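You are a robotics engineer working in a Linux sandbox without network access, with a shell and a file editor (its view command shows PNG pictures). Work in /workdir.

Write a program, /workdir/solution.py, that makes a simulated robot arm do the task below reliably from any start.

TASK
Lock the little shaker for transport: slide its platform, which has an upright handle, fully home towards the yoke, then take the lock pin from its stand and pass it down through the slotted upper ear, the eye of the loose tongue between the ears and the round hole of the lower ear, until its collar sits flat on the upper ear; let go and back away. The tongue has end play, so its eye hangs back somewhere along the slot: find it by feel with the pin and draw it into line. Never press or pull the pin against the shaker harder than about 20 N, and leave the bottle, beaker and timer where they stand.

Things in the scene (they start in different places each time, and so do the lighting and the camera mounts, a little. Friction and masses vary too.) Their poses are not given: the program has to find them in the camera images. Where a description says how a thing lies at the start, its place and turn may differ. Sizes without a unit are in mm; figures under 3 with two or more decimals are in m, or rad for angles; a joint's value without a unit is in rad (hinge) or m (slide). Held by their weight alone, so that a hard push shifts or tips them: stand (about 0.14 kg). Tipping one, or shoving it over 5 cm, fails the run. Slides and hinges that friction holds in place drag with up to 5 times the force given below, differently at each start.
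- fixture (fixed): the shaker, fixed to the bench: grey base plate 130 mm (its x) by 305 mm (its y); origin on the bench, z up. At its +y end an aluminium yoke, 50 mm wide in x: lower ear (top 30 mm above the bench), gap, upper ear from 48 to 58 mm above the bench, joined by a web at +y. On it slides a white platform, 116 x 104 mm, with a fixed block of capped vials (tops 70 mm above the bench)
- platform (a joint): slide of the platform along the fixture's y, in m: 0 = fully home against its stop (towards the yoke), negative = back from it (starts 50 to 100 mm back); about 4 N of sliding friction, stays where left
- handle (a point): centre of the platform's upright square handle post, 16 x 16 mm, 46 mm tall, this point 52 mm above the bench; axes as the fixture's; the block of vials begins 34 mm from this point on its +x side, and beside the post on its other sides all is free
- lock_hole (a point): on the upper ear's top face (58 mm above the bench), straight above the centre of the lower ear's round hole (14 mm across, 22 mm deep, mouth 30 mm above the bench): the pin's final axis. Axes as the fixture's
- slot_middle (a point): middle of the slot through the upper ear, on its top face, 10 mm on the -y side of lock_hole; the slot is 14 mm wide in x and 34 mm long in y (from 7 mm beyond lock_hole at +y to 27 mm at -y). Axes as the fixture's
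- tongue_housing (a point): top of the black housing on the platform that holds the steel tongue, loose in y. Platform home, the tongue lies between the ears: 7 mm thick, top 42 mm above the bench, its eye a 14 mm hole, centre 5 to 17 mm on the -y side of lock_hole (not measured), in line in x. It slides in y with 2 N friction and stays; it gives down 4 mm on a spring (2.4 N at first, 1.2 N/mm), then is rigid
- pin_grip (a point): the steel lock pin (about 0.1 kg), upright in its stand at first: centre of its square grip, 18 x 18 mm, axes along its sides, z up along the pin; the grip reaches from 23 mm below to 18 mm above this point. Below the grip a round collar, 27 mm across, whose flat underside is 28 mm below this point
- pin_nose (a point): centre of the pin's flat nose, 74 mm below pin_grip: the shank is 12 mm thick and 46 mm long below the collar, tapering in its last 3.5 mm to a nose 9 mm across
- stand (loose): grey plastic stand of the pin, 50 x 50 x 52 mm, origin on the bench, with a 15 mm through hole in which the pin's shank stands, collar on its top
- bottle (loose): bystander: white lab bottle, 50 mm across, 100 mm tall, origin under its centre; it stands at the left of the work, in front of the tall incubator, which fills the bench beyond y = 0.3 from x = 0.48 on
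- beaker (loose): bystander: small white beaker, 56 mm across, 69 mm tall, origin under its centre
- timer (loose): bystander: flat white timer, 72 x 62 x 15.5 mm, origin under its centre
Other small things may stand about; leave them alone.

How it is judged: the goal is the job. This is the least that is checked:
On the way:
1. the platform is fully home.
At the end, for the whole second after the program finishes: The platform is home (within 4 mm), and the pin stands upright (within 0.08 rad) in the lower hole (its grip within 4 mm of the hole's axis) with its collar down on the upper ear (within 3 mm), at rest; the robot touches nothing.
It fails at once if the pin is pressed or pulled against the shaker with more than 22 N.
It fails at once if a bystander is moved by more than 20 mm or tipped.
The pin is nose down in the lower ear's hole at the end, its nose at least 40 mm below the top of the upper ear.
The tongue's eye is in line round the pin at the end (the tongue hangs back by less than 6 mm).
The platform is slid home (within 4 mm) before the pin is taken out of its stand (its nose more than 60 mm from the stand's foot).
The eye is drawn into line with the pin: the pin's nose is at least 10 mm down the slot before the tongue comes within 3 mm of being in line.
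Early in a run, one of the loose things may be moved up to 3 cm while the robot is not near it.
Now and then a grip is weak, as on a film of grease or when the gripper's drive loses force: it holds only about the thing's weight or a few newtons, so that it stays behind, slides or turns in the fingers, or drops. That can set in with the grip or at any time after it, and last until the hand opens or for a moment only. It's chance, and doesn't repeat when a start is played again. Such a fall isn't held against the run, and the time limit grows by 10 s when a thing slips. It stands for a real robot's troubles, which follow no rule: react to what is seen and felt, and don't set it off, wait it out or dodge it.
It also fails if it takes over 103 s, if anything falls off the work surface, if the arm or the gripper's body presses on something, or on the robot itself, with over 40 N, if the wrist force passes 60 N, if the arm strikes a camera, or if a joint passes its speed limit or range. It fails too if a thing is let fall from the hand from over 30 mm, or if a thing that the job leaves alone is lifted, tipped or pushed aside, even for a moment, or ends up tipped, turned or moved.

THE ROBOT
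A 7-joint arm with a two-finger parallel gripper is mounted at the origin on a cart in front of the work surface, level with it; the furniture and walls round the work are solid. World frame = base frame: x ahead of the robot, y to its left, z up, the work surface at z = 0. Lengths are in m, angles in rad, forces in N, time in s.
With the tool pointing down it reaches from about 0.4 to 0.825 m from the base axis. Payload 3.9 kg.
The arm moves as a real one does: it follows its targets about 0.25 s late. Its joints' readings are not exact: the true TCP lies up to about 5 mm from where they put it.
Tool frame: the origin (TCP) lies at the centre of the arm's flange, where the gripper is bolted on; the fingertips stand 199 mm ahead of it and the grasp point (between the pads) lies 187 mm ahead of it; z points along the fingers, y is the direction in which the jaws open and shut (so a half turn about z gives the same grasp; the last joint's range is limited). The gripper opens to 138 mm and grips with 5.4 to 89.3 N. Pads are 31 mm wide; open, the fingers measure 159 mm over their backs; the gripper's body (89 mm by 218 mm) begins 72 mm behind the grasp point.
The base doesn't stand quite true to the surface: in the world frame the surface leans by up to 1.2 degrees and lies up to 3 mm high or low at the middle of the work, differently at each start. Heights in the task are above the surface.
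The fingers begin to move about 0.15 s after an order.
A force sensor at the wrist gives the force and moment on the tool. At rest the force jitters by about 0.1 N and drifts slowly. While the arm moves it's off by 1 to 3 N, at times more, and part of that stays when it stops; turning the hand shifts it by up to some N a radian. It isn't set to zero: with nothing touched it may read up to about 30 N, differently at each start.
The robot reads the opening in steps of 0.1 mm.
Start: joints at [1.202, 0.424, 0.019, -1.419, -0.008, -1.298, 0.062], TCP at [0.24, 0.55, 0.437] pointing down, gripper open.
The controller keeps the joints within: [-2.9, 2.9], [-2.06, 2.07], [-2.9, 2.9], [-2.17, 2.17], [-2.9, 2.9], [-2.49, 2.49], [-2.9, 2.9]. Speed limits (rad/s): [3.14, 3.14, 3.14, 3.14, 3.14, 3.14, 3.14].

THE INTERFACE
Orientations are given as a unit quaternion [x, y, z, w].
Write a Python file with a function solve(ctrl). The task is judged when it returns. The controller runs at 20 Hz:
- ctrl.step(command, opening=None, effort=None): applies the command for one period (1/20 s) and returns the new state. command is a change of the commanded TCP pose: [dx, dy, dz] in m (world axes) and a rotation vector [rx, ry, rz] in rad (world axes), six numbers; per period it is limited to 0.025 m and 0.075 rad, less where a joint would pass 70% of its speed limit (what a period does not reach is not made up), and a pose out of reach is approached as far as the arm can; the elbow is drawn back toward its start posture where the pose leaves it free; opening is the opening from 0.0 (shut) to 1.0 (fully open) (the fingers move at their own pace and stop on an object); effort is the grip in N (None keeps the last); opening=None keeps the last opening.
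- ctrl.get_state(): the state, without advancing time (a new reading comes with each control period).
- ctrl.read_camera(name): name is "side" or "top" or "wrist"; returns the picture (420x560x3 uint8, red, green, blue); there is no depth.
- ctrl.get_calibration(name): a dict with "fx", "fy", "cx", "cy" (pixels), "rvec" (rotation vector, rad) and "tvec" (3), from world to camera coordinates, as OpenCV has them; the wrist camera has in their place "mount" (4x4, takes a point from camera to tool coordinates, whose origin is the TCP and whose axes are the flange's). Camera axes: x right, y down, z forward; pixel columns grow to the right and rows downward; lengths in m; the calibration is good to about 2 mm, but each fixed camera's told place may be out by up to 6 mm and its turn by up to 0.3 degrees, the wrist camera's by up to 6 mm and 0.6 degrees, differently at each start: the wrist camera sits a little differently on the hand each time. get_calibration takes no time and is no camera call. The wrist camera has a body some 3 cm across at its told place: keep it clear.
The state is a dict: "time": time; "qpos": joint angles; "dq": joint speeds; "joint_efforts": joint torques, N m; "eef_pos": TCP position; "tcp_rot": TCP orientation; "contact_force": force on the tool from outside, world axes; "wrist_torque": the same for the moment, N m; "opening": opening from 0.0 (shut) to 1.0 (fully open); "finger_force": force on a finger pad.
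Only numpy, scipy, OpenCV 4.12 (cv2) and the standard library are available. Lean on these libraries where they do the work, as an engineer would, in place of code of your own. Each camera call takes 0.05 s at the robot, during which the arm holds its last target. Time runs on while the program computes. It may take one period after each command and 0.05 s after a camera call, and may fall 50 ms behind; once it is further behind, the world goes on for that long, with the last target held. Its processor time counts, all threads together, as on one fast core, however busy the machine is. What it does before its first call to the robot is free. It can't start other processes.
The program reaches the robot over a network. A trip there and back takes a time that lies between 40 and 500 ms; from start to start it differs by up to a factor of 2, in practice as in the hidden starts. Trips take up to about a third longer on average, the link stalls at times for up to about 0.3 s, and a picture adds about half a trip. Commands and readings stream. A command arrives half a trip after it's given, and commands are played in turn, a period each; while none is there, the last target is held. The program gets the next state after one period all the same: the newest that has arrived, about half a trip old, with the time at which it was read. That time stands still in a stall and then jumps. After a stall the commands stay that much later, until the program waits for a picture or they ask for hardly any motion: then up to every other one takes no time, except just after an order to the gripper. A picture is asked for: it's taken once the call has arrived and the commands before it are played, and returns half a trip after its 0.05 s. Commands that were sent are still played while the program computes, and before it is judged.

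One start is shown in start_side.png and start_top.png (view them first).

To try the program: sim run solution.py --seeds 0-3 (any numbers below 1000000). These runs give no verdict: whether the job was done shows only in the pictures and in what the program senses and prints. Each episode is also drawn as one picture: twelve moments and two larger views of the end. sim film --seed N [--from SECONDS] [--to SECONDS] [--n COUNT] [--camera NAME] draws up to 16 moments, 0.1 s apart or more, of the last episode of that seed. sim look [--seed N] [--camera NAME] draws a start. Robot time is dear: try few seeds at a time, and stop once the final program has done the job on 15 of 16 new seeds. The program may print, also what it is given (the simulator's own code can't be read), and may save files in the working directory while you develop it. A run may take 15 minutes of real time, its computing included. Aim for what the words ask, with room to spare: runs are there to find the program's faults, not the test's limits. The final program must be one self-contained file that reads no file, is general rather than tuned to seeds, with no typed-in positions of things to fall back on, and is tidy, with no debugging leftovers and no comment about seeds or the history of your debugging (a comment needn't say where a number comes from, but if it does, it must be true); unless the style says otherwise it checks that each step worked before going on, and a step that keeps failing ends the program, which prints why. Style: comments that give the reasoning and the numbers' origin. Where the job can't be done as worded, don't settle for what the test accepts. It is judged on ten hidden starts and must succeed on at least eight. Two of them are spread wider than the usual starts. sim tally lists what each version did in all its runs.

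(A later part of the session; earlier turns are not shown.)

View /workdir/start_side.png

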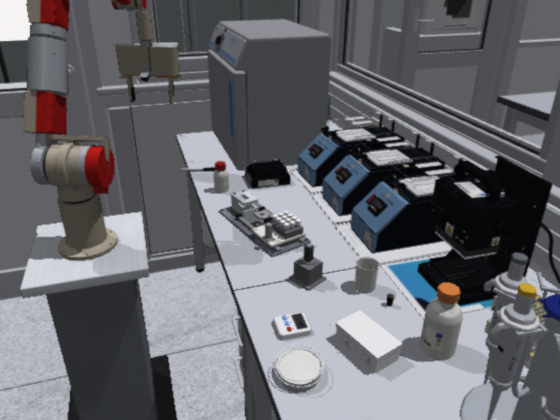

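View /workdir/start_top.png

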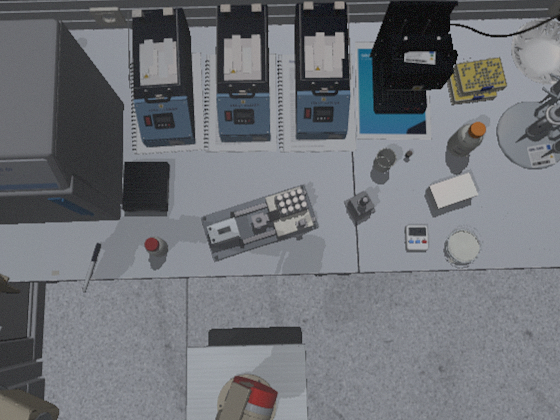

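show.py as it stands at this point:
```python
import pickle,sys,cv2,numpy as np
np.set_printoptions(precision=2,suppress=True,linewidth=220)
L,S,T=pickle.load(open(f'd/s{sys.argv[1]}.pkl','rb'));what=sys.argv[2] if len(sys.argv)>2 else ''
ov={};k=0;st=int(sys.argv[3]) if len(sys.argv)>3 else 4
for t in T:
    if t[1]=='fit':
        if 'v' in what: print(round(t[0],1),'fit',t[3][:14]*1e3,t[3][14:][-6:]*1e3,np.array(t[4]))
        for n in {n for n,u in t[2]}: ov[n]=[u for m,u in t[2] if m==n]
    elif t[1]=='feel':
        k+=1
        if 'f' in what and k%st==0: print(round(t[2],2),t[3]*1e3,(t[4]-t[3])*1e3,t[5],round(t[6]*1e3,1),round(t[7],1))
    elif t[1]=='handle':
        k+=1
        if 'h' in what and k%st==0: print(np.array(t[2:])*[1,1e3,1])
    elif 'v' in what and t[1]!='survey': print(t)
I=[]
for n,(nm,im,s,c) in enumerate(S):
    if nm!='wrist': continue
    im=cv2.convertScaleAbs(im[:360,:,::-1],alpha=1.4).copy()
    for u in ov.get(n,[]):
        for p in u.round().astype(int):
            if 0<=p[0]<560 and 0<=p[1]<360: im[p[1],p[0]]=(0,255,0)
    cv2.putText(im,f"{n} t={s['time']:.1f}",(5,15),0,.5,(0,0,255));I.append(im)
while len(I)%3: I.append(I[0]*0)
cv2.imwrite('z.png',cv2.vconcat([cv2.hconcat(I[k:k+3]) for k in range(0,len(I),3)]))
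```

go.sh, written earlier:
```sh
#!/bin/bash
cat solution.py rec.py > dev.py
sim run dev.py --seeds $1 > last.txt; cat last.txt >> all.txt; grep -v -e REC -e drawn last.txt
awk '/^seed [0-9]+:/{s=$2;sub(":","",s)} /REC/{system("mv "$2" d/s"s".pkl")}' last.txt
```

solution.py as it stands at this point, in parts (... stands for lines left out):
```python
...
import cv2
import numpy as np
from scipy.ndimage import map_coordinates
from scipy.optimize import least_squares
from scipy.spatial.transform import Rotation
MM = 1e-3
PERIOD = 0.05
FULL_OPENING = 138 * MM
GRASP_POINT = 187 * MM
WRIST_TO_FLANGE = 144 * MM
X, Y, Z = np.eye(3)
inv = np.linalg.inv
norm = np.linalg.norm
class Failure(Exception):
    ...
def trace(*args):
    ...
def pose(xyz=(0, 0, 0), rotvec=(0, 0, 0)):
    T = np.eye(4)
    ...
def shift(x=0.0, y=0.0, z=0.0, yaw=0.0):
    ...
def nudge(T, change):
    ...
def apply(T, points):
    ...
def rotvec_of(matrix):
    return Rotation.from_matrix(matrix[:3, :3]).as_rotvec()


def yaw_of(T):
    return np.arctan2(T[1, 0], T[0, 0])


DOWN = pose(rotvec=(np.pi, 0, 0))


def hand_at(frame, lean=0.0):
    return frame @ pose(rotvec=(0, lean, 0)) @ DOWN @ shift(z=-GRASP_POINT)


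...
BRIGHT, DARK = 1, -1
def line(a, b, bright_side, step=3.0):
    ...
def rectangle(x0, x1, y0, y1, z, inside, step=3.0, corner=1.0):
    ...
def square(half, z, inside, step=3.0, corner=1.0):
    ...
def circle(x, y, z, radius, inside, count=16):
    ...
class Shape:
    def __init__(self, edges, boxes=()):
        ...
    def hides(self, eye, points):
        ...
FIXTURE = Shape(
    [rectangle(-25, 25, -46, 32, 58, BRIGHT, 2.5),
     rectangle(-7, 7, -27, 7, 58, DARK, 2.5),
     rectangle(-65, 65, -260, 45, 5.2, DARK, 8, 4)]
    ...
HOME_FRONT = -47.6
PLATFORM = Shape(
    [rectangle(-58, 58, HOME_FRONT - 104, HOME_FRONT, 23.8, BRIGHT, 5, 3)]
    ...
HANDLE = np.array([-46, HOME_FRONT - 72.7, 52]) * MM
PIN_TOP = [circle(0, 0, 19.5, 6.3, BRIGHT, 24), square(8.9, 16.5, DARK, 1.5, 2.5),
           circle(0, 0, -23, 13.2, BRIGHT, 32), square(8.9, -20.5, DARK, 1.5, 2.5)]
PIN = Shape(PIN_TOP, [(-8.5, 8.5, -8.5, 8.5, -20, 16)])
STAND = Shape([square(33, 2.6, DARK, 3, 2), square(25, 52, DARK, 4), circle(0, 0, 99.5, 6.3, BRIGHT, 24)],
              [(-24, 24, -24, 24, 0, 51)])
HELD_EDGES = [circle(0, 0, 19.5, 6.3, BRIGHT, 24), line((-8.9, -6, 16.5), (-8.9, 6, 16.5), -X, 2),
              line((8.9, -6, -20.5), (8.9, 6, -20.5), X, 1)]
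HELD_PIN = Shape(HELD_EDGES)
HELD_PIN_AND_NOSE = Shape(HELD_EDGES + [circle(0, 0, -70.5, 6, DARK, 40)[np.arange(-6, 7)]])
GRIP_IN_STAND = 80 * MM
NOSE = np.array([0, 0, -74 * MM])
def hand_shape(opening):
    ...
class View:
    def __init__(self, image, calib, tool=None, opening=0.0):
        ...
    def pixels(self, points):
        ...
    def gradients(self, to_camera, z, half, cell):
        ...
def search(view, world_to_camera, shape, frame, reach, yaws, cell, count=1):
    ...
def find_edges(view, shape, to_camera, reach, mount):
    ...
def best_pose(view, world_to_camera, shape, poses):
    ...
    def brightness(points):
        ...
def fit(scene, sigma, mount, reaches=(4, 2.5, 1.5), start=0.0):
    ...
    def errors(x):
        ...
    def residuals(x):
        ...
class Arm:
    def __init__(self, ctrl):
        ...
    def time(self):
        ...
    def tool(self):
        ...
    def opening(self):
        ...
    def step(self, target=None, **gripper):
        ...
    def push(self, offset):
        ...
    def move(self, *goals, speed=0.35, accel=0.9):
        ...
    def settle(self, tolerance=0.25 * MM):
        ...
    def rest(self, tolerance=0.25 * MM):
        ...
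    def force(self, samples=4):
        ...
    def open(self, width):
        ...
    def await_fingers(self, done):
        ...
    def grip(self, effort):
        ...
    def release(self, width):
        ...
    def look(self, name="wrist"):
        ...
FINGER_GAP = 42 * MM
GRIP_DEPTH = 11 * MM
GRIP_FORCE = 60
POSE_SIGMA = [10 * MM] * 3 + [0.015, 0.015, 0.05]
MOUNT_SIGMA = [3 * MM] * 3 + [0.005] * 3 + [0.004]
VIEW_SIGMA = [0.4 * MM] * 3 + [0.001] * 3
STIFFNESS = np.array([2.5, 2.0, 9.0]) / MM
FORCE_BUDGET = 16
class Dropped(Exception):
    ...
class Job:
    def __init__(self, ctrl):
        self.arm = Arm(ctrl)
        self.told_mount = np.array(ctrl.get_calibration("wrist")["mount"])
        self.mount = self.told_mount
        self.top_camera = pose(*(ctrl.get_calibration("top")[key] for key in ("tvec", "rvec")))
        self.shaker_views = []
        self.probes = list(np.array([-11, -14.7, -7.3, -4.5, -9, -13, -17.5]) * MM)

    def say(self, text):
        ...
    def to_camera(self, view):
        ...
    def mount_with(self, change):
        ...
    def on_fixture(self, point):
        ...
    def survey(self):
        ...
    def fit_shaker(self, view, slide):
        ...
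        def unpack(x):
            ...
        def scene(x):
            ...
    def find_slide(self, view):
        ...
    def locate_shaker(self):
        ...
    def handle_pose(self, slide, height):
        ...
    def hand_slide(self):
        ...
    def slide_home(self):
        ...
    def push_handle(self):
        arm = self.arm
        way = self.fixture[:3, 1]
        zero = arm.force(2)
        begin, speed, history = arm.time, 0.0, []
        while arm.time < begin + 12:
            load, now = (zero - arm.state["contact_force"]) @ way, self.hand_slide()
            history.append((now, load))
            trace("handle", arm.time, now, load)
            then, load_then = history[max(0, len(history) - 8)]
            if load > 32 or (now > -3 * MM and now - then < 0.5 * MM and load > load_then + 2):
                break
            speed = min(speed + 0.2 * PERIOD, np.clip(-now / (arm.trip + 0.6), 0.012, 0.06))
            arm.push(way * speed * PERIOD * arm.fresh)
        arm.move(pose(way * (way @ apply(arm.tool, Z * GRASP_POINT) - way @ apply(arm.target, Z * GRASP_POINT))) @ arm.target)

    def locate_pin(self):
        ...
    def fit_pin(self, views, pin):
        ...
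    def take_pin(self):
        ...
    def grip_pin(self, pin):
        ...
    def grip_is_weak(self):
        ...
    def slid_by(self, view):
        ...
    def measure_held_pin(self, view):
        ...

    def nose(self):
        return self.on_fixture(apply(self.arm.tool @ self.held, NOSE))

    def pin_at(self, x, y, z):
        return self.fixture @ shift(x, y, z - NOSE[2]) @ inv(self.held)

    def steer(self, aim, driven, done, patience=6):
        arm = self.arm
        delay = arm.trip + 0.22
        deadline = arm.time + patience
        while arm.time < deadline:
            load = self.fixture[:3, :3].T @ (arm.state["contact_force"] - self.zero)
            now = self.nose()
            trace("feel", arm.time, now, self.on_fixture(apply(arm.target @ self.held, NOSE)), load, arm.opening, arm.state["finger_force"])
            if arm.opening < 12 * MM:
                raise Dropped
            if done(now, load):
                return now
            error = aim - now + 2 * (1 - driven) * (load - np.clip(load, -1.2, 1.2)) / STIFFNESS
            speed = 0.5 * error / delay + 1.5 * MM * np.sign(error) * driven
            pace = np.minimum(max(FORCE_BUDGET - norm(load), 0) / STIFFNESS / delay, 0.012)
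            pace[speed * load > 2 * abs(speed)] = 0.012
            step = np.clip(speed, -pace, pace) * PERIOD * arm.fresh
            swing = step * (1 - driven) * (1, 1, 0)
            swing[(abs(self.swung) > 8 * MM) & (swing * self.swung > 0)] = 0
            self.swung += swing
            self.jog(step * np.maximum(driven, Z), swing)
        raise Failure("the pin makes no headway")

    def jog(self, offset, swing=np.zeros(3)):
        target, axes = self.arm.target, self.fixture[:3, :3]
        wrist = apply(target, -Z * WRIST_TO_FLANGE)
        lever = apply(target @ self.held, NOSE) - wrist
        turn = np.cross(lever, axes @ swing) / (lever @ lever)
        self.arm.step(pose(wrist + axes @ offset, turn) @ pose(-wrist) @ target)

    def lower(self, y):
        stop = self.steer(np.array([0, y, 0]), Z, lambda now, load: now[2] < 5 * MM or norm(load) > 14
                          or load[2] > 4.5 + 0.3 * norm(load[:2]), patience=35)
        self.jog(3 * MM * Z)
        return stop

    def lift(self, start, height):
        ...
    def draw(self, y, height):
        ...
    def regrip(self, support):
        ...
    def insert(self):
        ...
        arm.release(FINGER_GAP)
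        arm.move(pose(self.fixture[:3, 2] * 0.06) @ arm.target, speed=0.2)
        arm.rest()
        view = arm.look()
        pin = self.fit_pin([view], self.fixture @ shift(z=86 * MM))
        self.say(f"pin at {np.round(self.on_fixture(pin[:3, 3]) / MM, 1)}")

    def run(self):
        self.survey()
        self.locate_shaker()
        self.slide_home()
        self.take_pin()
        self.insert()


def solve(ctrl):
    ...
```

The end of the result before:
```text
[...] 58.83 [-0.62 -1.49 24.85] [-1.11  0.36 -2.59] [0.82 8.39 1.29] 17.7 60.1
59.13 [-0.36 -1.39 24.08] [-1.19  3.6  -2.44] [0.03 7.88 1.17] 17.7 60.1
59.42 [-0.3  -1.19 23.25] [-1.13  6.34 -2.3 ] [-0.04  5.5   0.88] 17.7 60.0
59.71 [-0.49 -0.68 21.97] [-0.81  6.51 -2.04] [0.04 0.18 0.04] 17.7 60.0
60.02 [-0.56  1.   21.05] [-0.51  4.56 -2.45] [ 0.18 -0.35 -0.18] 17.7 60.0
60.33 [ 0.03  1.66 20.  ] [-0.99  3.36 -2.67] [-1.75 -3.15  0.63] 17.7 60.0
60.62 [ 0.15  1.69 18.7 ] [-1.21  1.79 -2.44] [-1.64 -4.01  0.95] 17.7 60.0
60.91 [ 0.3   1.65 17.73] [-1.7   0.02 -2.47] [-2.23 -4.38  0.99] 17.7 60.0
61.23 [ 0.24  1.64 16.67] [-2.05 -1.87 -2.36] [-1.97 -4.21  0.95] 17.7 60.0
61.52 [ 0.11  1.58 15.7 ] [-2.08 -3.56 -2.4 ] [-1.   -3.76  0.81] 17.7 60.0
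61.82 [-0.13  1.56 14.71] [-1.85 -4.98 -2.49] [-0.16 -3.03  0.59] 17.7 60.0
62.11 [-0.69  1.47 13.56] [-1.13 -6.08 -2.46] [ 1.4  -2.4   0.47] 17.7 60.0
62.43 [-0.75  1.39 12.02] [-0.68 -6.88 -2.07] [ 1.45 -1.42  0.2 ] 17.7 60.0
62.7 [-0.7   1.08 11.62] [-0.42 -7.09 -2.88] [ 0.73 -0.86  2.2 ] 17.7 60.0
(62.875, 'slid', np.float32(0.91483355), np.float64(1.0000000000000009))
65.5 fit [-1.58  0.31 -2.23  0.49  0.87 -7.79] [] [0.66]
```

```bash
cd /workdir; python3 - <<'E'
s=open('solution.py').read()
s=s.replace("        self.probes = list(np.array([-11, -14.7, -7.3, -4.5, -9, -13, -17.5]) * MM)\n","        self.misses = []\n")
i=s.index("    def steer(self");j=s.index("    def jog(self")
s=s[:i]+'''    def steer(self, aim, way, done, patience, fastest=12 * MM):
        arm = self.arm
        delay = arm.trip + 0.22
        deadline = arm.time + patience
        while arm.time < deadline:
            load = self.fixture[:3, :3].T @ (arm.state["contact_force"] - self.zero)
            now = self.nose()
            trace("feel", arm.time, now, self.on_fixture(apply(arm.target @ self.held, NOSE)), load, arm.opening, arm.state["finger_force"])
            if arm.opening < 12 * MM:
                raise Dropped
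            if done(now, load):
                return now
            pace = min(max(FORCE_BUDGET - norm(load), 0) / (STIFFNESS @ abs(way)) / delay if load @ way < 2 else 1,
                       0.6 * max((aim - now) @ way, 0) / delay + 1.5 * MM, fastest)
            slack = np.array([0.8 * (now[2] < 53 * MM), 2.0 * (now[2] < 36.5 * MM), 1.5]) * MM
            error = beyond(aim - now, slack) + 1.5 * beyond(load, 3) / STIFFNESS
            across = 0.5 * error / delay * (1 - abs(way))
            step = (way * pace + across) * PERIOD * arm.fresh
            swing = step * (1 - abs(way)) * (1, 1, 0)
            swing[(abs(self.swung) > 9 * MM) & (swing * self.swung > 0)] = 0
            self.swung += swing
            self.jog(step * np.maximum(abs(way), Z), swing)
        raise Failure("the pin makes no headway")

'''+s[j:]
s=s.replace("DOWN = pose(",'''def beyond(value, band):
    return value - np.clip(value, -band, band)


DOWN = pose(''')
i=s.index("    def lower(self");j=s.index("    def run(self")
s=s[:i]+'''    def next_probe(self):
        eye = np.arange(-17, -4.9, 0.25) * MM
        belief = np.ones(len(eye))
        for y in self.misses:
            belief[abs(eye - y) < 2.3 * MM] *= 0.1
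        capture = np.exp(-((eye[:, None] - eye) / (2.3 * MM)) ** 2)
        return eye[np.argmax(capture @ belief)]

    def lower(self, y, height, overrun=0.0):
        def done(now, load):
            self.blocked = load[2] > 4.5 + 0.3 * norm(load[:2]) or norm(load) > 14
            return self.blocked or now[2] < height - overrun

        stop = self.steer(np.array([0, y, height]), -Z, done, patience=30)
        if self.blocked:
            self.jog(3 * MM * Z)
        self.say(f"nose {'blocked' if self.blocked else 'free'} at {np.round(stop / MM, 1)}")
        slid = self.slid_by(self.arm.look())
        if abs(slid) > 4.5 * MM:
            self.held = self.held @ shift(z=-slid)
            stop[2] -= slid
        return stop

    def lift(self, stop, y):
        self.jog(4.5 * MM * Z)
        aim = np.array([0, y, stop[2] + 5 * MM])
        self.steer(np.r_[stop[:2], aim[2]], Z, lambda now, load: now[2] > stop[2] + 1.5 * MM and load[2] < 2, 8, fastest=2.5 * MM)
        self.steer(aim, 0 * Z, lambda now, load: abs(now[1] - y) < 1.5 * MM or norm(load) > 8, 6)

    def draw(self, y):
        aim = np.array([0, y + 1 * MM, 33 * MM])
        self.steer(aim, Y, lambda now, load: now[1] > y or norm(load) > 13.5, 12, fastest=10 * MM)
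        self.jog(-2 * MM * Y)
        self.steer(aim - 3 * MM * Y, -Y, lambda now, load: load[1] > -5, 8)

    def regrip(self, support):
        arm = self.arm
        self.say("the grip is weak or has slipped: gripping anew while the pin stands")
        here = self.nose()
        arm.release(26 * MM)
        self.held[2, 3] = GRASP_POINT - GRIP_DEPTH
        if self.nose()[2] > support + 4 * MM:
            self.steer(np.r_[here[:2], support + 2 * MM], -Z, lambda now, load: now[2] < support + 3 * MM or load[2] > 4, 15)
        arm.grip(GRIP_FORCE)
        self.held[2, 3] += self.nose()[2] - support

    def insert(self):
        arm = self.arm
        arm.move(self.pin_at(4 * MM, -36 * MM, 0.115), self.pin_at(4 * MM, -36 * MM, 96 * MM), speed=0.3)
        arm.rest()
        view = arm.look()
        self.measure_held_pin(view)
        self.fit_shaker(view, 0.0)
        y = self.next_probe()
        arm.move(self.pin_at(0, y, 66 * MM), speed=0.15)
        arm.settle(1 * MM)
        self.zero, self.swung = arm.force(), np.zeros(3)
        for _ in range(8):
            stop = self.lower(y, 33.5 * MM)
            if stop[2] < 35 * MM:
                break
            if stop[2] > 49 * MM:
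                raise Failure("the pin does not enter the slot")
            if self.held[2, 3] > GRASP_POINT - GRIP_DEPTH + 5 * MM:
                self.regrip(42 * MM)
            elif self.blocked:
                self.misses.append(stop[1])
                y = self.next_probe()
                self.lift(stop, y)
        else:
            raise Failure("the eye is not to be felt")
        for y in (0, 1.5 * MM, 3 * MM):
            if self.grip_is_weak() or self.held[2, 3] > GRASP_POINT - GRIP_DEPTH + 5 * MM:
                self.regrip(30 * MM)
            self.draw(y)
            stop = self.lower(0, 12 * MM, overrun=6 * MM)
            if stop[2] < 14 * MM:
                break
        else:
            raise Failure("the pin does not go down")
        arm.release(FINGER_GAP)
        arm.move(pose(self.fixture[:3, 2] * 0.06) @ arm.target, speed=0.2)
        arm.rest()
        view = arm.look()
        pin = self.fit_pin([view], self.fixture @ shift(z=86 * MM))
        self.say(f"pin at {np.round(self.on_fixture(pin[:3, 3]) / MM, 1)}")

'''+s[j:]
s=s.replace("/ (STIFFNESS @ abs(way)) / delay if","/ max(STIFFNESS @ abs(way), 1) / delay if")
s=s.replace("np.clip(-now / (arm.trip + 0.6), 0.012, 0.06))","np.clip(-now / (2 * arm.trip + 0.8), 0.008, 0.06))")
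s=s.replace("history[max(0, len(history) - 8)]","history[max(0, len(history) - 6)]").replace("load > load_then + 2)","load > load_then + 1.5)")
open('solution.py','w').write(s)
E
time ./go.sh 3-8
```

```text
seed 3: ran (53.61 s, 1.03 s of it while the program computed)
  peaks (forces smoothed over 0.04 s; joint_speed as a share of its limit): {'wrist_N': 13.76, 'joint_speed': 0.28}
  printed:
      8.7 s: platform 55.4 mm back
     16.9 s: platform home (-0.0 mm)
     25.5 s: gripped 17.7 mm, at [ 2.000e-01 -1.000e-01  1.755e+02]
     40.7 s: nose free at [ -0.6 -11.   33.2]
     49.3 s: nose blocked at [-0.5  0.6 10.6]
     52.2 s: pin at [-0.2  0.1 85.6]
    peak pin load 15.0 trip 0.15
seed 4: ran (53.35 s, 1.09 s of it while the program computed)
  peaks (forces smoothed over 0.04 s; joint_speed as a share of its limit): {'wrist_N': 18.31, 'joint_speed': 0.26}
  printed:
      9.0 s: platform 75.0 mm back
     17.5 s: platform home (+0.1 mm)
     24.8 s: gripped 17.7 mm, at [  1.5   0.3 176.6]
     41.0 s: nose free at [  0.  -11.   33.3]
     49.0 s: nose blocked at [-0.7  0.9 12. ]
     51.9 s: pin at [-1.5  1.2 83.7]
    peak pin load 9.1 trip 0.13
seed 5: ran (63.62 s, 1.52 s of it while the program computed)
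  peaks (forces smoothed over 0.04 s; joint_speed as a share of its limit): {'wrist_N': 20.17, 'joint_speed': 0.25}
  printed:
      9.0 s: platform 66.0 mm back
     17.1 s: platform home (+0.1 mm)
     25.7 s: gripped 17.7 mm, at [ 1.000e-01 -0.000e+00  1.755e+02]
     40.1 s: nose blocked at [  0.1 -10.9  38.6]
     44.4 s: nose blocked at [  0.8 -15.1  38.8]
     50.7 s: nose free at [-1.9 -8.8 33.5]
     59.6 s: nose blocked at [-1.2 -1.4 11.4]
     62.2 s: pin at [-1.5 -0.3 84.8]
    peak pin load 9.4 trip 0.11
seed 6: ran (54.48 s, 1.47 s of it while the program computed)
  peaks (forces smoothed over 0.04 s; joint_speed as a share of its limit): {'wrist_N': 22.36, 'joint_speed': 0.28}
  printed:
      9.4 s: platform 61.8 mm back
     18.7 s: platform home (+0.2 mm)
     26.6 s: gripped 17.7 mm, at [-3.00e-01 -1.00e-01  1.76e+02]
     42.0 s: nose free at [ -0.  -11.   33.4]
     50.3 s: nose blocked at [ 0.   1.1 11.8]
     53.0 s: pin at [-0.6  1.2 84.7]
    peak pin load 9.9 trip 0.16
seed 7: ran (51.6 s, 1.32 s of it while the program computed)
  peaks (forces smoothed over 0.04 s; joint_speed as a share of its limit): {'wrist_N': 32.45, 'joint_speed': 0.27}
  printed:
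      8.6 s: platform 98.1 mm back
     17.5 s: platform home (+0.1 mm)
     25.1 s: gripped 17.7 mm, at [  0.7   0.3 176.3]
     39.9 s: nose free at [  0.  -11.   33.4]
     47.6 s: nose blocked at [-0.1  1.  11.5]
     50.2 s: pin at [-0.9  1.3 83.5]
    peak pin load 8.6 trip 0.13
seed 8: ran (56.23 s, 1.26 s of it while the program computed)
  peaks (forces smoothed over 0.04 s; joint_speed as a share of its limit): {'wrist_N': 33.8, 'joint_speed': 0.25}
  printed:
      8.9 s: platform 99.2 mm back
     17.3 s: platform home (+0.1 mm)
     26.0 s: gripped 17.7 mm, at [  1.2   0.3 176.8]
     40.0 s: nose blocked at [  0.1 -10.9  38.3]
     44.7 s: nose free at [ -0.  -14.3  33.5]
     52.1 s: nose blocked at [-0.2  0.4 12. ]
     54.8 s: pin at [-0.7  0.9 84.4]
    peak pin load 9.6 trip 0.13
6 run

real	3m11.193s
user	0m0.074s
sys	0m0.041s
```

```bash
cd /workdir; ls pics | grep film; python3 show.py 3 vf 5 | tail -n 45; python3 show.py 5 f 5 | tail -n 75; cat > ff.py <<'E'
import pickle,sys,numpy as np
for s in sys.argv[1:]:
    L,S,T=pickle.load(open(f'd/s{s}.pkl','rb'));o=[];last=None
    for c,k,st in L:
        v=(round(st['finger_force']/8),round(st['opening']*138)) 
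        if v!=last and st['finger_force']>0: o.append((round(st['time'],1),round(st['finger_force'],1),round(st['opening']*138,1)))
        last=v
    print(s,o,[round(t[3],1) for t in T if t[1]=='slid'],[np.round(t[-1],1).tolist() for t in T if t[1] in('before','held')])
E
python3 ff.py 3 4 5 6 7 8 | sed 's/np.float64//g'
```

```text
film_13_3.png
film_13_4.png
film_13_5.png
film_13_6.png
film_13_7.png
film_13_8.png
film_2_0.png
film_3_0.png
film_4_1.png
film_5_1.png
film_7_1.png
film_7_2.png
38.7 [ -0.55 -11.01  42.29] [-2.61  0.16 -3.67] [0.72 0.01 0.45] 17.7 63.4
38.92 [ -0.55 -11.    41.28] [-2.61  0.15 -3.81] [0.05 0.02 0.15] 17.7 63.4
39.19 [ -0.56 -11.    40.01] [-2.6   0.16 -3.69] [0.5  0.22 0.64] 17.7 63.4
39.44 [ -0.56 -11.    38.87] [-2.6   0.16 -3.67] [0.69 0.28 0.49] 17.7 63.4
39.7 [ -0.56 -11.    37.69] [-2.6   0.16 -3.61] [0.28 0.37 0.77] 17.7 63.4
39.94 [ -0.57 -11.    36.59] [-2.59  0.16 -3.66] [0.14 0.2  0.67] 17.7 63.4
40.18 [ -0.55 -11.    35.51] [-2.61  0.16 -3.72] [0.11 0.05 0.33] 17.7 63.4
40.42 [ -0.55 -10.99  34.45] [-2.61  0.15 -3.64] [ 0.07 -0.    0.25] 17.7 63.4
40.69 [ -0.56 -11.    33.2 ] [-2.6   0.15 -2.94] [-0.05  0.1   0.38] 17.7 63.4
(40.6917, 'slid', np.float32(0.89033216), np.float64(-0.0))
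41.15 [ -0.56 -11.01  31.76] [-2.6   2.17 -1.5 ] [0.13 0.19 0.45] 17.7 63.4
41.41 [ -0.57 -10.2   31.64] [-2.59  3.85 -1.38] [ 0.43 -0.12  0.26] 17.7 63.4
41.65 [-0.68 -9.37 31.52] [-2.48  5.52 -1.26] [0.27 0.33 0.14] 17.7 63.4
41.92 [-0.99 -9.03 31.39] [-2.17  7.69 -1.12] [ 0.51 -2.28  0.29] 17.7 63.4
42.16 [-0.81 -4.88 31.35] [-2.31  6.04 -1.04] [ 0.26 -1.95  0.17] 17.7 63.4
42.42 [-0.78 -1.   31.05] [-2.34  4.18 -0.68] [ 0.66 -1.16  0.39] 17.7 63.4
42.62 [-0.81  0.8  30.96] [-2.31  0.81 -0.74] [ 0.32 -1.74  0.39] 17.7 63.4
42.88 [-0.79  0.76 31.01] [-2.32  0.85 -1.83] [ 0.51 -1.92 -0.03] 17.7 63.4
43.12 [-0.79  0.86 30.99] [-2.33  0.75 -2.81] [ 0.36 -3.08  0.34] 17.7 63.4
43.38 [-0.73  0.87 30.76] [-2.39  0.73 -3.53] [-0.02 -3.12  0.78] 17.7 63.4
43.62 [-0.58  0.87 30.38] [-2.54  0.72 -4.11] [ 0.27 -2.8   0.8 ] 17.7 63.4
43.87 [-0.54  0.86 29.74] [-2.58  0.73 -4.43] [-0.02 -2.67  0.75] 17.7 63.4
44.12 [-0.56  0.85 27.64] [-2.56  0.73 -3.3 ] [ 0.17 -2.89  0.91] 17.7 63.4
44.38 [-0.57  0.86 26.36] [-2.55  0.73 -2.97] [ 0.31 -3.15  1.24] 17.7 63.4
44.62 [-0.56  0.85 25.38] [-2.56  0.73 -2.95] [ 0.03 -2.88  0.94] 17.7 63.4
44.88 [-0.57  0.84 24.39] [-2.55  0.74 -2.91] [ 0.09 -3.04  0.91] 17.7 63.4
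45.12 [-0.56  0.82 23.46] [-2.56  0.74 -2.93] [-0.13 -3.1   0.76] 17.7 63.4
45.38 [-0.57  0.81 22.51] [-2.55  0.73 -2.92] [ 0.3  -2.81  0.74] 17.7 63.4
45.62 [-0.57  0.79 21.62] [-2.55  0.75 -3.  ] [ 0.07 -2.83  0.79] 17.7 63.4
45.85 [-0.56  0.78 20.72] [-2.55  0.74 -3.05] [ 0.33 -3.05  1.03] 17.7 63.4
46.12 [-0.56  0.78 19.7 ] [-2.56  0.74 -2.98] [-0.05 -3.14  0.75] 17.7 63.4
46.38 [-0.55  0.77 18.72] [-2.56  0.7  -2.94] [ 0.32 -3.06  0.99] 17.7 63.4
46.61 [-0.54  0.75 17.84] [-2.57  0.67 -2.99] [ 0.46 -3.3   0.9 ] 17.7 63.4
46.86 [-0.54  0.73 16.89] [-2.58  0.59 -2.97] [ 0.55 -3.39  1.06] 17.7 63.4
47.12 [-0.52  0.73 15.9 ] [-2.59  0.5  -2.89] [ 0.57 -3.35  0.89] 17.7 63.4
47.38 [-0.52  0.74 14.97] [-2.6   0.35 -2.87] [ 0.09 -3.93  1.02] 17.7 63.4
47.62 [-0.52  0.74 14.05] [-2.6   0.11 -2.83] [ 0.13 -4.39  1.  ] 17.7 63.5
47.87 [-0.5   0.74 13.16] [-2.61 -0.23 -2.79] [ 0.44 -4.51  1.3 ] 17.7 63.5
48.12 [-0.5   0.75 12.25] [-2.61 -0.64 -2.59] [ 0.04 -4.92  1.31] 17.7 63.5
48.37 [-0.49  0.75 11.42] [-2.63 -1.17 -2.15] [ 0.42 -5.21  1.48] 17.7 63.5
48.6 [-0.48  0.74 10.84] [-2.64 -1.73 -1.94] [ 0.18 -5.41  1.76] 17.7 63.5
48.86 [-0.47  0.7  10.65] [-2.64 -2.27 -2.13] [ 0.02 -5.28  3.48] 17.7 63.5
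49.12 [-0.51  0.64 10.63] [-2.6  -2.77 -2.48] [ 0.04 -5.3   5.46] 17.7 63.5
(49.3167, 'slid', np.float32(0.8853028), np.float64(-0.0))
51.9 fit [ -0.17   0.09  -0.36   0.26   0.65 -53.73] [] [0.5]
40.72 [  0.1  -10.96  37.22] [ 0.18 -0.02  6.93] [-0.24  0.9   6.54] 17.7 60.0
40.96 [ -1.7  -11.79  39.01] [2.15 0.96 5.76] [2.66 0.45 3.96] 17.7 60.0
41.16 [ -1.71 -11.86  41.71] [2.46 0.99 3.49] [ 2.65  0.35 -0.63] 17.7 60.0
41.41 [ -1.55 -11.49  43.93] [ 2.62 -0.58  1.3 ] [ 0.7   0.29 -0.21] 17.7 60.0
41.66 [ -1.1  -11.42  44.75] [ 2.41 -1.98  0.48] [-0.3   0.16 -0.48] 17.7 60.0
41.91 [ -0.19 -12.62  45.21] [ 1.53 -2.01  0.03] [-0.55  0.43 -0.27] 17.7 60.0
42.12 [  0.66 -13.86  45.47] [ 0.68 -1.32 -0.52] [-0.68  0.12 -0.28] 17.7 60.0
42.37 [  0.67 -14.92  45.62] [ 0.67 -0.53 -1.92] [-0.78  0.1  -0.33] 17.7 60.0
42.61 [  0.66 -15.36  45.68] [ 0.68 -0.04 -3.22] [-0.98  0.11 -0.29] 17.7 60.0
42.86 [  0.96 -15.32  45.5 ] [ 0.37  0.06 -4.2 ] [-3.62  0.03  0.09] 17.7 60.0
43.11 [  1.17 -15.11  43.72] [-0.31 -0.07 -3.35] [-6.17  0.21  0.65] 17.7 60.0
43.37 [  1.18 -15.11  42.58] [-1.16 -0.03 -3.03] [-6.18  0.16  0.8 ] 17.7 60.0
43.61 [  1.17 -15.13  42.03] [-2.    0.03 -3.29] [-6.1   0.24  0.75] 17.7 60.0
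43.87 [  1.11 -15.17  41.44] [-2.72  0.12 -3.52] [-5.5   0.44  2.07] 17.7 60.0
44.12 [  1.02 -15.17  40.24] [-3.25  0.19 -3.13] [-4.13  0.56  3.95] 17.7 60.0
44.36 [  0.8  -15.09  38.77] [-3.15  0.17 -2.54] [-1.23 -0.22  5.13] 17.7 60.0
44.85 [ -1.05 -14.9   37.8 ] [-1.3  -0.06  6.43] [1.53 0.15 6.01] 17.7 60.0
45.12 [ -2.01 -15.06  39.58] [0.58 0.06 5.27] [6.1  1.02 2.49] 17.7 60.0
45.32 [ -2.   -15.06  40.32] [1.75 0.06 5.03] [5.98 0.78 1.68] 17.7 60.0
45.56 [ -1.95 -15.05  40.67] [2.75 3.18 5.34] [5.34 0.69 1.15] 17.7 60.0
45.81 [ -1.91 -15.    41.17] [3.63 6.26 5.37] [ 4.94 -0.35  0.74] 17.7 60.0
46.06 [ -1.8  -14.54  41.88] [4.33 8.9  5.04] [ 2.96 -0.22 -1.23] 17.7 60.0
46.3 [ -1.46 -10.09  44.76] [4.32 6.89 2.23] [ 0.05 -0.27 -0.07] 17.7 60.0
46.5 [-1.   -1.31 46.15] [ 4.01 -1.94  0.08] [-0.96  1.94 -0.25] 17.7 60.0
46.77 [ 0.62 -2.75 46.63] [ 2.41 -2.32 -1.7 ] [-0.45  0.11 -0.28] 17.7 60.0
47.01 [ 0.84 -3.15 46.51] [ 2.18 -3.34 -2.86] [-2.24 -0.03  0.06] 17.7 60.0
47.26 [ 1.21 -3.53 46.26] [ 1.5  -4.28 -3.64] [-6.27  1.48  0.28] 17.7 60.0
47.51 [ 1.29 -4.01 46.2 ] [ 0.46 -4.93 -4.37] [-6.96  2.13 -0.09] 17.7 60.0
47.76 [ 1.3  -4.63 45.93] [-0.66 -5.31 -4.83] [-6.97  1.7   0.72] 17.7 60.0
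48.02 [ 1.29 -5.71 45.49] [-1.77 -4.86 -5.11] [-7.26  1.63  0.92] 17.7 60.0
48.27 [ 1.26 -6.56 44.99] [-2.85 -4.25 -5.33] [-7.08  1.22  0.93] 17.7 60.0
48.52 [ 1.25 -7.07 44.57] [-3.93 -3.74 -5.64] [-7.02  0.67  1.37] 17.7 60.0
48.77 [ 1.22 -7.31 44.14] [-4.96 -3.33 -5.95] [-6.74  0.35  1.11] 17.7 60.0
49.02 [ 1.19 -7.39 43.72] [-5.92 -3.02 -6.29] [-6.68  0.15  1.24] 17.7 60.0
49.27 [ 1.03 -7.54 43.01] [-6.62 -2.62 -6.39] [-4.82  0.11  0.7 ] 17.7 60.0
49.51 [-0.05 -8.82 39.64] [-5.67 -0.84 -4.16] [-0.8   0.86  0.64] 17.7 60.0
49.75 [-1.44 -8.89 36.93] [-4.25 -0.04 -2.6 ] [0.87 1.94 0.9 ] 17.7 60.0
49.99 [-1.82 -8.91 35.9 ] [-3.48  0.34 -2.61] [4.43 1.84 1.94] 17.7 60.0
50.27 [-1.94 -8.8  35.1 ] [-2.45  0.27 -2.69] [6.06 1.27 1.68] 17.7 60.0
50.52 [-1.91 -8.78 34.18] [-1.34  0.26 -2.57] [5.76 1.74 1.54] 17.7 60.0
50.92 [-1.78 -8.79 32.43] [-0.7   0.78 -1.18] [4.31 1.69 0.75] 17.7 60.0
51.16 [-1.75 -8.77 31.99] [-0.07  3.27 -0.75] [4.46 1.14 0.78] 17.7 60.0
51.42 [-1.79 -8.27 31.55] [ 0.69  5.26 -0.31] [ 4.47 -0.17 -0.09] 17.7 60.0
51.67 [-1.73 -8.11 31.23] [1.29 7.6  0.04] [ 3.99 -0.    0.88] 17.7 60.0
51.92 [-1.67 -7.5  30.88] [1.74 9.49 0.55] [ 2.88 -0.98 -0.38] 17.7 60.0
52.15 [-1.71 -3.04 30.7 ] [2.16 7.53 1.  ] [ 3.63 -2.8   0.49] 17.7 60.0
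52.42 [-1.76  0.08 30.58] [2.89 5.95 1.46] [ 5.02 -2.92  0.56] 17.7 60.0
52.62 [-1.76  0.76 30.56] [3.44 3.22 0.98] [ 5.25 -3.39 -0.06] 17.7 60.0
52.87 [-1.67  0.76 30.53] [4.13 3.18 0.14] [ 4.03 -3.17  0.99] 17.7 60.0
53.12 [-1.5   0.84 29.73] [ 4.36  3.03 -0.02] [ 1.7  -3.49  0.43] 17.7 60.0
53.38 [-0.75  1.12 29.42] [ 3.72  2.62 -0.78] [ 0.2  -3.52  0.59] 17.7 60.0
53.62 [ 0.    1.11 28.87] [ 2.97  2.48 -1.28] [-1.73 -3.2   0.89] 17.7 60.0
53.87 [ 0.51  1.13 28.02] [ 2.45  2.19 -1.38] [-3.56 -5.14  1.8 ] 17.7 60.0
54.0 [ 0.6  1.1 27.6] [ 2.22  1.68 -1.59] [-3.87 -5.49  1.73] 17.7 60.0
54.35 [ 0.73  1.05 26.79] [ 1.97  1.44 -1.08] [-4.35 -5.42  2.21] 17.7 60.0
54.62 [ 0.75  1.03 26.41] [ 1.62  0.76 -1.46] [-4.47 -5.51  1.9 ] 17.7 60.0
54.84 [ 0.76  1.02 25.89] [ 1.25  0.05 -1.66] [-4.59 -5.32  1.73] 17.7 60.0
55.12 [ 0.8   0.93 25.27] [ 1.   -0.21 -1.51] [-4.47 -5.03  1.29] 17.7 60.0
55.38 [ 0.79  0.9  24.85] [ 0.66 -0.78 -1.86] [-4.42 -4.97  1.21] 17.7 60.0
55.62 [ 0.79  0.89 24.3 ] [ 0.3  -1.33 -2.09] [-4.66 -4.93  1.46] 17.7 60.0
55.87 [ 0.79  0.86 23.74] [-0.11 -1.85 -2.3 ] [-4.92 -4.81  1.36] 17.7 60.0
56.12 [ 0.78  0.82 23.13] [-0.53 -2.31 -2.45] [-4.86 -4.89  1.19] 17.7 60.0
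56.32 [ 0.79  0.79 22.69] [-0.98 -2.84 -2.77] [-4.97 -4.8   1.23] 17.7 60.0
56.62 [ 0.78  0.76 22.  ] [-1.32 -3.2  -2.7 ] [-4.97 -4.66  1.5 ] 17.7 60.0
56.88 [ 0.78  0.74 21.5 ] [-1.74 -3.68 -2.97] [-4.63 -4.72  1.58] 17.7 60.0
57.12 [ 0.78  0.7  20.95] [-2.12 -4.09 -3.2 ] [-4.62 -4.44  1.35] 17.7 60.0
57.37 [ 0.82  0.63 20.4 ] [-2.59 -4.29 -3.47] [-4.96 -3.83  1.19] 17.7 60.0
57.62 [ 0.72  0.55 19.18] [-2.82 -4.32 -3.13] [-3.57 -2.83  1.19] 17.7 60.0
57.87 [ 0.21  0.67 17.14] [-2.33 -4.44 -2.11] [-1.06 -3.    0.44] 17.7 60.0
58.1 [-0.74  0.64 15.74] [-1.38 -4.41 -1.84] [-0.07 -2.14  0.49] 17.7 60.0
58.37 [-0.57  0.55 14.23] [-1.55 -4.32 -1.58] [-0.21 -0.31 -0.41] 17.7 60.0
58.62 [-1.26  0.08 13.33] [-0.81 -3.85 -1.89] [ 0.5  -0.38 -0.22] 17.7 60.0
58.87 [-1.44 -0.27 12.39] [-0.42 -3.51 -1.76] [2.15 0.1  0.57] 17.7 60.0
59.12 [-1.34 -1.37 11.56] [-0.28 -2.38 -1.36] [3.37 3.9  1.23] 17.7 60.0
59.37 [-1.25 -1.43 11.45] [-0.15 -1.94 -1.63] [2.06 4.63 4.5 ] 17.7 60.0
3 [(10.5, 60.0, 15.8), (13.5, 60.0, 15.8), (14.1, 59.9, 15.8), (25.3, 0.0, 21.0), (25.4, 63.4, 17.7), (49.9, 2.6, 18.8), (50.0, 3.9, 28.8), (50.0, 6.7, 36.4), (50.0, 8.1, 40.0), (50.1, 7.4, 41.2), (50.1, 6.7, 41.8), (50.7, 3.3, 42.1)] [(0.5), (-0.0), (-0.0)] [[0.3, 0.0, 249.5], [0.8, 0.0, 248.8]]
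4 [(10.9, 60.0, 15.8), (11.7, 60.1, 15.8), (24.7, 60.0, 17.7), (49.5, 0.1, 19.8)] [(1.5), (0.5), (0.5)] [[1.5, 0.0, 250.6], [1.7, -0.1, 251.4]]
5 [(11.0, 60.4, 15.8), (11.1, 60.0, 15.8), (11.9, 60.0, 15.8), (14.6, 60.0, 15.8), (25.6, 60.0, 17.7), (52.3, 60.0, 17.7), (52.4, 60.0, 17.7), (52.5, 60.0, 17.7), (52.6, 60.0, 17.7), (52.6, 60.0, 17.7), (57.8, 60.0, 17.7), (59.2, 60.0, 17.7), (60.0, 6.3, 18.1)] [(2.0), (1.0), (1.0), (1.0), (1.0)] [[0.2, 0.0, 249.5], [0.5, -0.0, 250.2]]
6 [(11.3, 60.5, 15.8), (11.3, 60.0, 15.8), (11.8, 60.0, 15.8), (11.9, 60.0, 15.8), (12.1, 60.0, 15.8), (15.5, 60.0, 15.8), (26.5, 60.0, 17.7), (50.9, 0.5, 22.1)] [(1.0), (0.5), (0.5)] [[-0.3, 0.0, 250.0], [-0.3, -0.1, 250.2]]
7 [(10.4, 60.0, 15.8), (11.3, 60.2, 15.8), (25.0, 60.0, 17.7), (41.1, 60.0, 17.7), (45.6, 60.0, 17.7)] [(0.0), (1.0), (1.0)] [[0.7, 0.0, 250.3], [0.3, -0.1, 249.7]]
8 [(10.8, 60.0, 15.8), (11.8, 60.1, 15.8), (25.9, 1.5, 19.0), (25.9, 60.0, 17.7)] [(0.5), (1.0), (1.0), (1.0)] [[1.1, 0.0, 250.8], [1.5, -0.0, 250.2]]
```

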